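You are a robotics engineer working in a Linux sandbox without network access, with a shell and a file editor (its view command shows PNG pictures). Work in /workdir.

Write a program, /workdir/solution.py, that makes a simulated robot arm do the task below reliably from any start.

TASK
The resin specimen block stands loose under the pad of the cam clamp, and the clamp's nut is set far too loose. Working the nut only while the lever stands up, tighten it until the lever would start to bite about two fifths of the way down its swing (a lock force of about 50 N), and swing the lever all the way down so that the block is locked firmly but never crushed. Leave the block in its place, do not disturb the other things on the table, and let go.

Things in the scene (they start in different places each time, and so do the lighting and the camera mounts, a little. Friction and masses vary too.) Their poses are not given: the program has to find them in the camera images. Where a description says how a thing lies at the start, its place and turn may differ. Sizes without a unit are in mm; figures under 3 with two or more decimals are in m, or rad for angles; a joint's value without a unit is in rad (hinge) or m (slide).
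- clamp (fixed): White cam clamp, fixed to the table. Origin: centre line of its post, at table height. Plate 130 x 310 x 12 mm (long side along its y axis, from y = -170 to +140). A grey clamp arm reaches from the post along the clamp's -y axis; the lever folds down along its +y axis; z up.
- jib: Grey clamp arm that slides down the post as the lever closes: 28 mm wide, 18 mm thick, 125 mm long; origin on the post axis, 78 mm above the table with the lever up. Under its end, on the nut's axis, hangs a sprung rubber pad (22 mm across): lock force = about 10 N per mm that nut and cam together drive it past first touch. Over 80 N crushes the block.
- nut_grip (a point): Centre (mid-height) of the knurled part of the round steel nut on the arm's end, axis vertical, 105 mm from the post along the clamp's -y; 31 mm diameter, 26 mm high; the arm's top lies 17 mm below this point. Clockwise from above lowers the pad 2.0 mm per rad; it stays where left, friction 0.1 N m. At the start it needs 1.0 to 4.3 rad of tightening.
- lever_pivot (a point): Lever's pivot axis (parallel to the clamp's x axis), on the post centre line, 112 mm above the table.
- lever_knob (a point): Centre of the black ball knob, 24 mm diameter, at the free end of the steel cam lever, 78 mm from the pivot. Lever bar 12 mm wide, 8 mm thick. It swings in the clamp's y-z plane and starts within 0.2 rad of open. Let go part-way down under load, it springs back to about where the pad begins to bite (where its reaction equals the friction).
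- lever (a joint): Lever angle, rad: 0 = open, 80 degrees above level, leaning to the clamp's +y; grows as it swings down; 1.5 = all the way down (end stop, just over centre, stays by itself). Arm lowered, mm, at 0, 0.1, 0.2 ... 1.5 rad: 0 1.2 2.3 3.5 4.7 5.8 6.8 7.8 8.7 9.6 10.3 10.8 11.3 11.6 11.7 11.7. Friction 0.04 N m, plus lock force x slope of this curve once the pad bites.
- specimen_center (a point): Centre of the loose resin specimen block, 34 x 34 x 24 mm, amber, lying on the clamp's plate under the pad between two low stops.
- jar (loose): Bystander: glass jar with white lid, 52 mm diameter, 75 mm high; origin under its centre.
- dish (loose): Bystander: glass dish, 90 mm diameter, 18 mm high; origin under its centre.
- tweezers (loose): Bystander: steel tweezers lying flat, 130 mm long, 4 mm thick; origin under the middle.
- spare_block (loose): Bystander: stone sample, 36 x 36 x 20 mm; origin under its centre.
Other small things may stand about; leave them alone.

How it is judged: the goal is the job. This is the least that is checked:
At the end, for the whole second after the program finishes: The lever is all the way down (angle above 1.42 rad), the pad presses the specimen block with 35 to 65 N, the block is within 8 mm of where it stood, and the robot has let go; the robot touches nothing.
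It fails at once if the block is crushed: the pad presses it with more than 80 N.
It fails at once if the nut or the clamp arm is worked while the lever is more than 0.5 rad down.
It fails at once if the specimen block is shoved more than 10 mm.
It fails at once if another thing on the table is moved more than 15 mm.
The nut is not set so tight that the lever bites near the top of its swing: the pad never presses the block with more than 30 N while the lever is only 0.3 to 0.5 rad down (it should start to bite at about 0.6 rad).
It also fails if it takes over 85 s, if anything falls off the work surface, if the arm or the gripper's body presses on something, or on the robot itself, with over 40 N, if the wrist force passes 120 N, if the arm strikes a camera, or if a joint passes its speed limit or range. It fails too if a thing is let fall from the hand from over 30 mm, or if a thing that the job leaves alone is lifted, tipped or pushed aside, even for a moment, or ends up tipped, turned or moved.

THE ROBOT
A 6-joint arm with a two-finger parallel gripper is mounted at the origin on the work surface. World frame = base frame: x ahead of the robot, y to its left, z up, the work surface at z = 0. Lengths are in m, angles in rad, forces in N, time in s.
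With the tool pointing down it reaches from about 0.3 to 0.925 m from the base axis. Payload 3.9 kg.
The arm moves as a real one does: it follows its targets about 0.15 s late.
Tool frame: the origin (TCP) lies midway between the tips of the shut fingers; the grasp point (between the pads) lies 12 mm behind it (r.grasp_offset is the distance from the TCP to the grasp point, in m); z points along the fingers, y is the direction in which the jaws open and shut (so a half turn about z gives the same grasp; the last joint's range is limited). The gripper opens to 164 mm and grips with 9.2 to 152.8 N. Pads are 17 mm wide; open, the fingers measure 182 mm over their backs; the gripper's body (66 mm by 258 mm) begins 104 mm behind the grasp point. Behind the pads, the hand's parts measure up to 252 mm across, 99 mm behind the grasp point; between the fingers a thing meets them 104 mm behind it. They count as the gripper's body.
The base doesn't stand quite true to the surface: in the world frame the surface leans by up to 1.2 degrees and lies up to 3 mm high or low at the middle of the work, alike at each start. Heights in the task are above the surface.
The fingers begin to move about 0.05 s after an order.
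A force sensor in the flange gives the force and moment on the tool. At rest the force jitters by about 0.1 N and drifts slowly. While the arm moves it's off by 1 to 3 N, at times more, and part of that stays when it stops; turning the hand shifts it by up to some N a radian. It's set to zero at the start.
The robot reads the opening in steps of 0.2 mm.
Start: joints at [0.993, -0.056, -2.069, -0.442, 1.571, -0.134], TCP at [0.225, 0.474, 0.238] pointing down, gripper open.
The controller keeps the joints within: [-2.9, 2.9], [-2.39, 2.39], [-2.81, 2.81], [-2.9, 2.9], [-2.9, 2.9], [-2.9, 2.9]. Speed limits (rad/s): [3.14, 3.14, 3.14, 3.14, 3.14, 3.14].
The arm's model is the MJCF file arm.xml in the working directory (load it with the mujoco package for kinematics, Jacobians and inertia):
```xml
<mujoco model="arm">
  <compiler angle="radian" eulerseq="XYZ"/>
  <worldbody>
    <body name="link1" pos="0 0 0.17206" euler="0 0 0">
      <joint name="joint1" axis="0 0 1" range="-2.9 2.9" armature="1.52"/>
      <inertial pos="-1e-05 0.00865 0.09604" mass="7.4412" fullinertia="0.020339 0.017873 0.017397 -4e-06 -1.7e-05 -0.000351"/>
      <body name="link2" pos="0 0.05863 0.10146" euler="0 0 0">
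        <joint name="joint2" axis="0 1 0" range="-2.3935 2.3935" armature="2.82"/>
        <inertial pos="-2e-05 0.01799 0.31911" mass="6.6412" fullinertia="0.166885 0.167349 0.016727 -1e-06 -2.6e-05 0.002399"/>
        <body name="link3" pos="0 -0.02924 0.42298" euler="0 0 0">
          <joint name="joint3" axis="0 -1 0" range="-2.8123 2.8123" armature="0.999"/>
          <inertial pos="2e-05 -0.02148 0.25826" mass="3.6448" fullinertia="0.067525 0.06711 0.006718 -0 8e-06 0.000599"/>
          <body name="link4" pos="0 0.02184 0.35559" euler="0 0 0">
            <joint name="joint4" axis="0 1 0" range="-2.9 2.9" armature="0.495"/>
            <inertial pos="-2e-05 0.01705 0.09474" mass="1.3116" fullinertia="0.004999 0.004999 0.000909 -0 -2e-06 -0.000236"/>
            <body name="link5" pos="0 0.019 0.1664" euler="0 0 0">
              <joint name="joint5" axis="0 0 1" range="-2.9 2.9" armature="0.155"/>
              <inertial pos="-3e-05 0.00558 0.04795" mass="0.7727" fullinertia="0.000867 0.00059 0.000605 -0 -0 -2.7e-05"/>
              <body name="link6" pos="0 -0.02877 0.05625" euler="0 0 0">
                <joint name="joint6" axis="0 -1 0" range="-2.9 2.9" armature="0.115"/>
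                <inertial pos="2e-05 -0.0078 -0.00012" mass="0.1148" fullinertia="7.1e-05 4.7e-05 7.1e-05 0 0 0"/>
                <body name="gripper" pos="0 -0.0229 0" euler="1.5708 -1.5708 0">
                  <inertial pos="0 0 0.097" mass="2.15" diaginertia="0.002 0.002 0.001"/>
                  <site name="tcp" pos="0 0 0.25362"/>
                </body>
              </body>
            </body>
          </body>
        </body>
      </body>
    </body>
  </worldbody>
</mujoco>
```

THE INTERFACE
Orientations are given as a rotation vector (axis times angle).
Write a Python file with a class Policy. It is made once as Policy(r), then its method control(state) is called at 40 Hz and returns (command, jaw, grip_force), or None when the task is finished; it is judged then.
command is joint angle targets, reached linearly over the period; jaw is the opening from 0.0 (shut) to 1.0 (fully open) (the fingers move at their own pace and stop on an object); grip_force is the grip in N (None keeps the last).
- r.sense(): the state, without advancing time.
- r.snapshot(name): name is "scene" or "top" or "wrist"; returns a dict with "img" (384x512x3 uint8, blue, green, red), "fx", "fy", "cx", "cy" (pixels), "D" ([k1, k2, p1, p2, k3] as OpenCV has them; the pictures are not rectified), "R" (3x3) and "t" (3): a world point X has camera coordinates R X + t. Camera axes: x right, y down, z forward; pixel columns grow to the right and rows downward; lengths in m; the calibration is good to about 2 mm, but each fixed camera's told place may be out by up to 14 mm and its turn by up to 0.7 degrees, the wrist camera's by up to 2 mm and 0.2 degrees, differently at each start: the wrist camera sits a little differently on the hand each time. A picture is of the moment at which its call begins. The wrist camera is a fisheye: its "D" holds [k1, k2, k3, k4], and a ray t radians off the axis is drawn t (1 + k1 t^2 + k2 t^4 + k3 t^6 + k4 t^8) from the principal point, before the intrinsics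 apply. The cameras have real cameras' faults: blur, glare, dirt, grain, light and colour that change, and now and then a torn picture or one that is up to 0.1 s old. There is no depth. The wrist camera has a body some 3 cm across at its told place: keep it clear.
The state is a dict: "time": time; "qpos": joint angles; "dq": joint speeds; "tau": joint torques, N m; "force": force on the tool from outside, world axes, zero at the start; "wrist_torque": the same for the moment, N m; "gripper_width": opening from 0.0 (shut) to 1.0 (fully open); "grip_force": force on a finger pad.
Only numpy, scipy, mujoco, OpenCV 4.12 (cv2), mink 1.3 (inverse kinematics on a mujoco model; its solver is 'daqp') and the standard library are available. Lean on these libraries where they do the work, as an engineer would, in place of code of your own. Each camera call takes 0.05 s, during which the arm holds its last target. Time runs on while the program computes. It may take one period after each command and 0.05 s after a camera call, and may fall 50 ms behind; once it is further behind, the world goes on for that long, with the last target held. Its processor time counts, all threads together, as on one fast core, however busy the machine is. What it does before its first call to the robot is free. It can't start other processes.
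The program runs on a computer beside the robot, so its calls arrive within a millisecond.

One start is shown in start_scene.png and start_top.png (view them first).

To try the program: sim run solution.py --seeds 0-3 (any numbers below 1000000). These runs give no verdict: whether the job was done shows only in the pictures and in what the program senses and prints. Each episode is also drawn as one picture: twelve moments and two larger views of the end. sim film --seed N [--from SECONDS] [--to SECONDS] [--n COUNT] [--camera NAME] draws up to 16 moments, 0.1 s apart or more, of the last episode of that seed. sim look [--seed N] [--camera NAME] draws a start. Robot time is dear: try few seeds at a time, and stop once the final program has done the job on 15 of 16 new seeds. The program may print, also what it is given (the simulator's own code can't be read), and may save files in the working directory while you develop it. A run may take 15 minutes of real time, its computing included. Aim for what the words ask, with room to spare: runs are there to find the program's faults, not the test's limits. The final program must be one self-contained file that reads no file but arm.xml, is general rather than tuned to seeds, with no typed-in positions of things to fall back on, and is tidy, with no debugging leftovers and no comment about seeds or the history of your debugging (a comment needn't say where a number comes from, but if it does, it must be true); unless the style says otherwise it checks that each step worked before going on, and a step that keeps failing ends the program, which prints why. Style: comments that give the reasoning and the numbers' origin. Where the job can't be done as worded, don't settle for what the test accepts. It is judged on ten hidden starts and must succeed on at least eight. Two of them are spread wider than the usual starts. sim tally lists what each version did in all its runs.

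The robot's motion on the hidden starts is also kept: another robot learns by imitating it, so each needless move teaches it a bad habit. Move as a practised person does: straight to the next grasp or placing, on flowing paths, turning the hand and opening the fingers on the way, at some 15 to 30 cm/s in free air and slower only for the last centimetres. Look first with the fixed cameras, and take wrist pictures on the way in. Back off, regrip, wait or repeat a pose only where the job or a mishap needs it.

View /workdir/start_scene.png

View /workdir/start_top.png

```bash
cd /workdir; ls -la; cat arm.xml | head -5; sim --help; nproc; python -V
```

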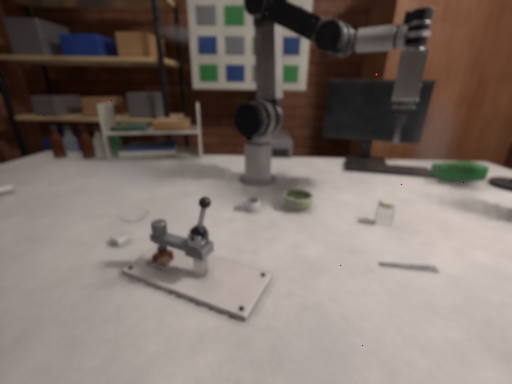

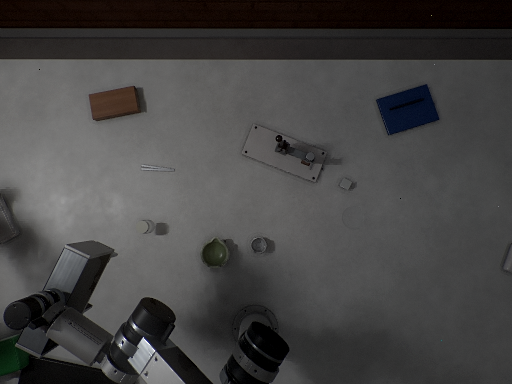

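```text
total 404
drwxr-xr-x  3 agent agent   4096 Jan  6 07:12 .
drwxr-xr-x 23 root  root    4096 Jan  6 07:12 ..
-rw-r--r--  1 agent agent   2095 Jan  1  1970 arm.xml
drwxr-xr-x  2 agent agent   4096 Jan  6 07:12 pics
-rw-r--r--  1 agent agent 162478 Jan  1  1970 start_scene.png
-rw-r--r--  1 agent agent 231341 Jan  1  1970 start_top.png
<mujoco model="arm">
  <compiler angle="radian" eulerseq="XYZ"/>
  <worldbody>
    <body name="link1" pos="0 0 0.17206" euler="0 0 0">
      <joint name="joint1" axis="0 0 1" range="-2.9 2.9" armature="1.52"/>
usage: sim [-h] {run,look,film,tally} ...

positional arguments:
  {run,look,film,tally}

options:
  -h, --help            show this help message and exit
4
Python 3.13.15
```

```bash
cd /workdir; ls pics; sim run -h; sim look -h; sim film -h; sim tally; python -c "import matplotlib; print('mpl')"; pip list 2>/dev/null
```

```bash
cd /workdir; python -c "
import cv2
a=cv2.imread('start_scene.png')[180:330,100:300];b=cv2.imread('start_top.png')[100:205,220:360]
import numpy as np
cv2.imwrite('/tmp/a.png',np.vstack([cv2.resize(a,(1000,750),interpolation=cv2.INTER_CUBIC),cv2.resize(b,(1000,750),interpolation=cv2.INTER_CUBIC)]))"
```

View /tmp/a.png

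```text
usage: sim run [-h] [--seeds SEEDS] [--film] program

positional arguments:
  program

options:
  -h, --help     show this help message and exit
  --seeds SEEDS
  --film
usage: sim look [-h] [--seed SEED] [--camera CAMERA]

options:
  -h, --help       show this help message and exit
  --seed SEED
  --camera CAMERA
usage: sim film [-h] [--seed SEED] [--from START] [--to STOP] [--n N]
                [--camera CAMERA]

options:
  -h, --help       show this help message and exit
  --seed SEED
  --from START
  --to STOP
  --n N
  --camera CAMERA
no runs yet
Traceback (most recent call last):
  File "<string>", line 1, in <module>
    import matplotlib; print('mpl')
    ^^^^^^^^^^^^^^^^^
ModuleNotFoundError: No module named 'matplotlib'
```

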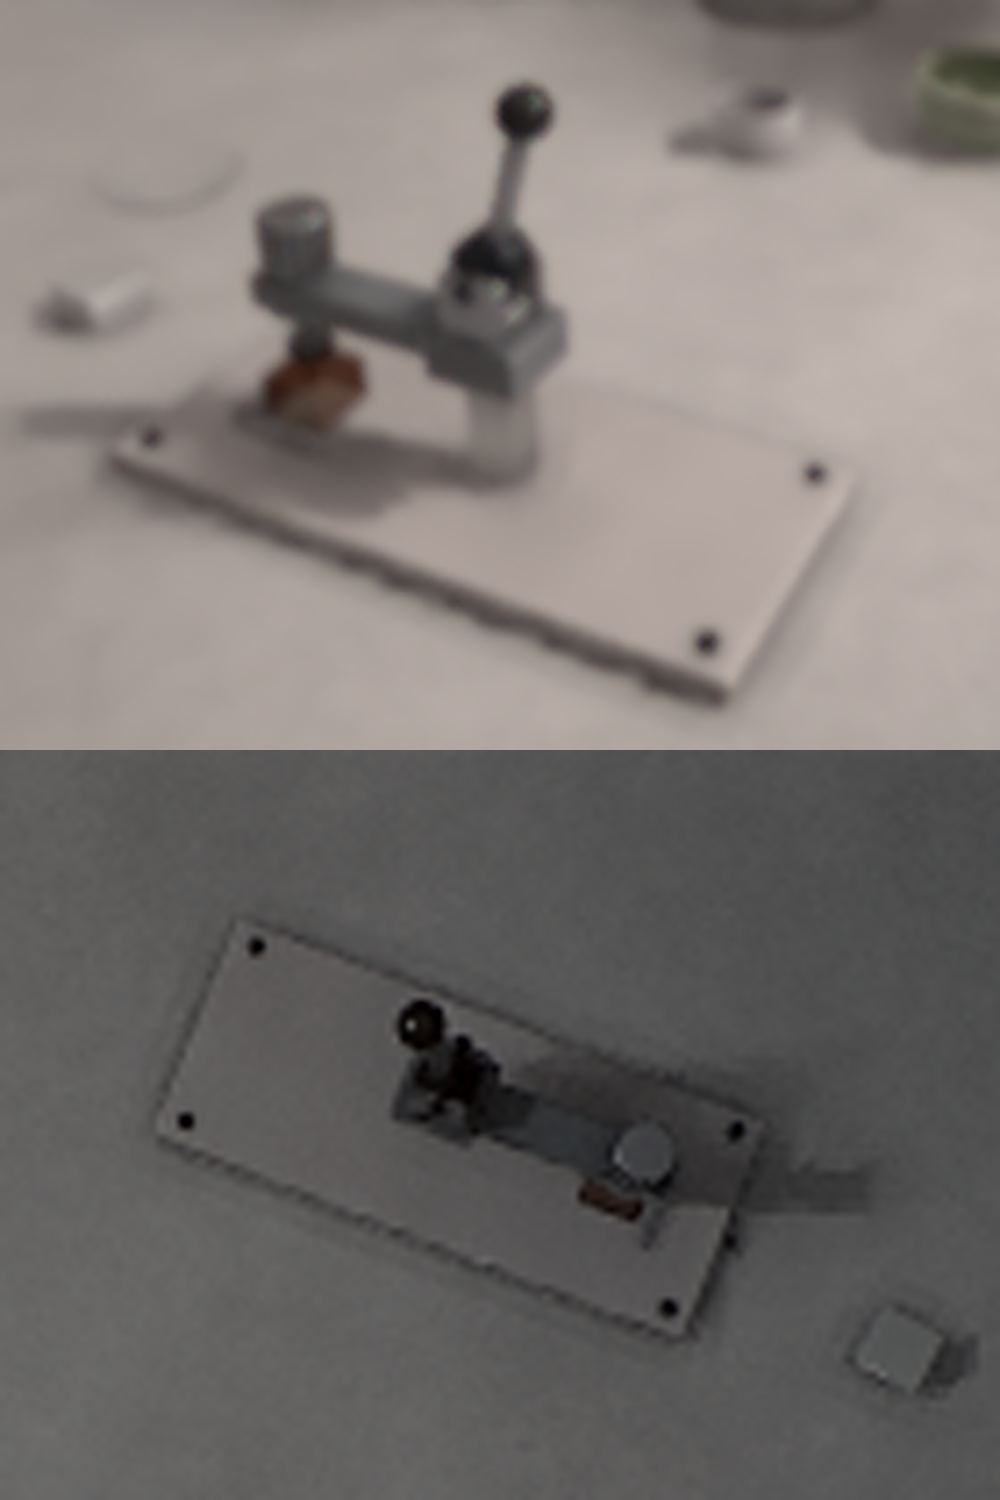

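```bash
cd /workdir; mkdir -p data dev; cat > dev/grab.py <<'E'
import pickle, numpy as np, time
class Policy:
    def __init__(s,r):
        s.r=r
        d={n:r.snapshot(n) for n in ("top","scene","wrist")}
        d['state']=r.sense()
        print([a for a in dir(r) if not a.startswith('_')], r.grasp_offset)
        for n in ("top","scene","wrist"): print(n,{k:np.round(v,4).tolist() for k,v in d[n].items() if k!='img'})
        print(d['state'])
        pickle.dump(d,open('data/g_%d.pkl'%time.time_ns(),'wb'))
    def control(s,st): return None
E
sim run dev/grab.py --seeds 0-1; ls data pics; sim look --seed 2 --camera wrist; sim look --seed 2
```

```text
seed 0: ran (1.45 s)
  peaks (forces smoothed over 0.04 s; joint_speed as a share of its limit): {'wrist_N': 0.03, 'joint_speed': 0.0}
  printed:
    ['PlanningError', 'grasp_offset', 'sense', 'snapshot'] 0.0115
    top {'fx': 330.0053, 'fy': 330.0053, 'cx': 255.5, 'cy': 191.5, 'D': [-0.0, 0.0, 0.0, 0.0, 0.0], 'R': [[0.0054, -1.0, 0.0011], [-0.9938, -0.0055, -0.1112], [0.1112, -0.0005, -0.9938]], 't': [0.0025, 0.5134, 1.2323]}
    scene {'fx': 263.04, 'fy': 263.04, 'cx': 255.5, 'cy': 191.5, 'D': [-0.0076, 0.0103, 0.0, 0.0, 0.0], 'R': [[-0.0086, 0.9999, 0.0104], [0.4242, 0.0131, -0.9055], [-0.9055, -0.0034, -0.4242]], 't': [0.0053, -0.0892, 1.1969]}
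    wrist {'fx': 198.8, 'fy': 198.8064, 'cx': 252.8984, 'cy': 193.9704, 'D': [-0.0245, -0.0006, 0.0028, -0.0015], 'R': [[0.9031, -0.4295, 0.0003], [-0.4201, -0.8832, 0.2087], [-0.0894, -0.1885, -0.978]], 't': [-0.0184, 0.4865, 0.587]}
    {'time': 0.15, 'qpos': array([ 0.99279041, -0.05627858, -2.06892927, -0.44137399,  1.57079332,
           -0.13419873]), 'dq': array([-0.00019299,  0.00120077, -0.00337353, -0.00170511,  0.00053665,
           -0.00206   ]), 'tau': array([ 4.39544383e-01, -3.16351810e+01,  3.31512448e+01, -7.79554823e+00,
            3.74975424e-02,  4.39226033e-03]), 'force': array([-0.0056391 ,  0.08889525, -0.0752861 ]), 'wrist_torque': array([-0.00412214,  0.00051343,  0.00642215]), 'grip_force': 0.0, 'gripper_width': 0.9995245641838352}
seed 1: ran (1.45 s)
  peaks (forces smoothed over 0.04 s; joint_speed as a share of its limit): {'wrist_N': 0.03, 'joint_speed': 0.0}
  printed:
    ['PlanningError', 'grasp_offset', 'sense', 'snapshot'] 0.0115
    top {'fx': 330.0053, 'fy': 330.0053, 'cx': 255.5, 'cy': 191.5, 'D': [-0.0, 0.0, 0.0, 0.0, 0.0], 'R': [[0.0143, -0.9996, 0.0226], [-0.9932, -0.0168, -0.115], [0.1154, -0.0208, -0.9931]], 't': [-0.0041, 0.5056, 1.2071]}
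    scene {'fx': 263.04, 'fy': 263.04, 'cx': 255.5, 'cy': 191.5, 'D': [-0.0076, 0.0103, 0.0, 0.0, 0.0], 'R': [[-0.0371, 0.9992, -0.0176], [0.4639, 0.0016, -0.8859], [-0.8851, -0.041, -0.4636]], 't': [0.0255, -0.1431, 1.1774]}
    wrist {'fx': 198.8, 'fy': 198.8064, 'cx': 252.8984, 'cy': 193.9704, 'D': [-0.0245, -0.0006, 0.0028, -0.0015], 'R': [[0.9031, -0.4295, 0.0003], [-0.4201, -0.8832, 0.2087], [-0.0894, -0.1885, -0.978]], 't': [-0.0184, 0.4865, 0.587]}
    {'time': 0.15, 'qpos': array([ 0.99279209, -0.0562818 , -2.06892965, -0.44137508,  1.57079301,
           -0.13420119]), 'dq': array([-0.00015593, -0.00206346, -0.00197397, -0.00028229,  0.001346  ,
            0.00264799]), 'tau': array([ 4.28777286e-01, -3.16152749e+01,  3.31459287e+01, -7.78716000e+00,
            4.71655620e-02,  2.71643228e-03]), 'force': array([6.25961426e-02, 9.99534662e-05, 5.26143892e-03]), 'wrist_torque': array([ 0.00529945, -0.00036135,  0.00014301]), 'grip_force': 0.0, 'gripper_width': 0.9995245641838352}
2 run
data:
g_1799219587098703934.pkl
g_1799219587107178846.pkl

pics:
picture: /workdir/pics/look_1.png
picture: /workdir/pics/look_2.png
```

View /workdir/pics/look_1.png

View /workdir/pics/look_2.png

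```bash
cd /workdir; cat > /tmp/k.py <<'E'
import pickle,glob,mujoco,numpy as np
np.set_printoptions(precision=4,suppress=True)
m=mujoco.MjModel.from_xml_path('arm.xml');d=mujoco.MjData(m)
for f in sorted(glob.glob('data/g_*')):
    g=pickle.load(open(f,'rb'));d.qpos[:]=g['state']['qpos'];mujoco.mj_forward(m,d)
    p=d.site_xpos[0];R=d.site_xmat[0].reshape(3,3);print(p,R)
    w=g['wrist'];c=-w['R'].T@w['t'];print('cam in tool',R.T@(c-p),'\n',R.T@w['R'].T)
    for n in('top','scene'):print(-g[n]['R'].T@g[n]['t'])
E
python /tmp/k.py; for s in 3 4 5 6 7 8 9 10 11 12 13 14; do sim look --seed $s --camera top; done; python -c "
import cv2;print(cv2.imread('pics/look_3.png').shape)"
```

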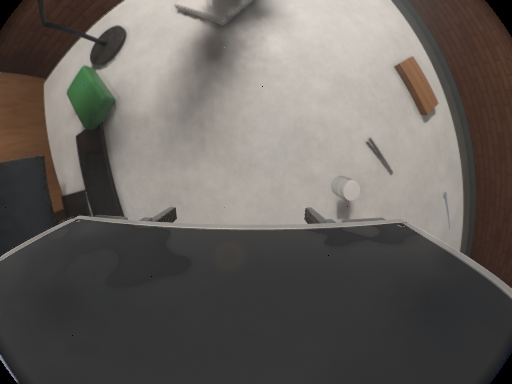

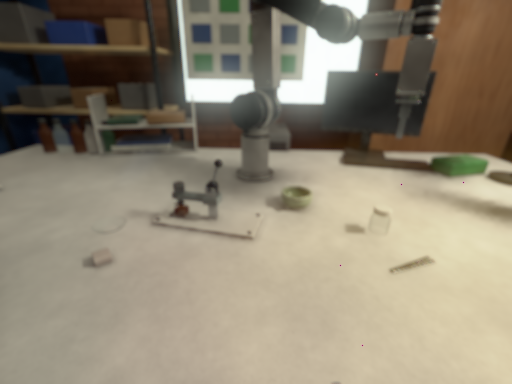

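```text
[0.2254 0.474  0.2384] [[ 0.4294  0.9031 -0.0003]
 [ 0.9031 -0.4294 -0.0004]
 [-0.0005 -0.0001 -1.    ]]
cam in tool [ 0.0733  0.0183 -0.2342] 
 [[-0.0001 -0.9781 -0.2082]
 [ 1.     -0.0002  0.0003]
 [-0.0003 -0.2082  0.9781]]
[0.3629 0.0295 1.257 ]
[1.1094 0.023  0.4195]
[0.2254 0.474  0.2384] [[ 0.4294  0.9031 -0.0003]
 [ 0.9031 -0.4294 -0.0004]
 [-0.0005 -0.0001 -1.    ]]
cam in tool [ 0.0733  0.0183 -0.2342] 
 [[-0.0001 -0.9781 -0.2082]
 [ 1.     -0.0002  0.0003]
 [-0.0003 -0.2082  0.9781]]
[0.3731 0.0059 1.2817]
[ 1.1217 -0.0001  0.4269]
picture: /workdir/pics/look_3.png
picture: /workdir/pics/look_4.png
picture: /workdir/pics/look_5.png
picture: /workdir/pics/look_6.png
picture: /workdir/pics/look_7.png
picture: /workdir/pics/look_8.png
picture: /workdir/pics/look_9.png
picture: /workdir/pics/look_10.png
picture: /workdir/pics/look_11.png
picture: /workdir/pics/look_12.png
picture: /workdir/pics/look_13.png
picture: /workdir/pics/look_14.png
(384, 512, 3)
```

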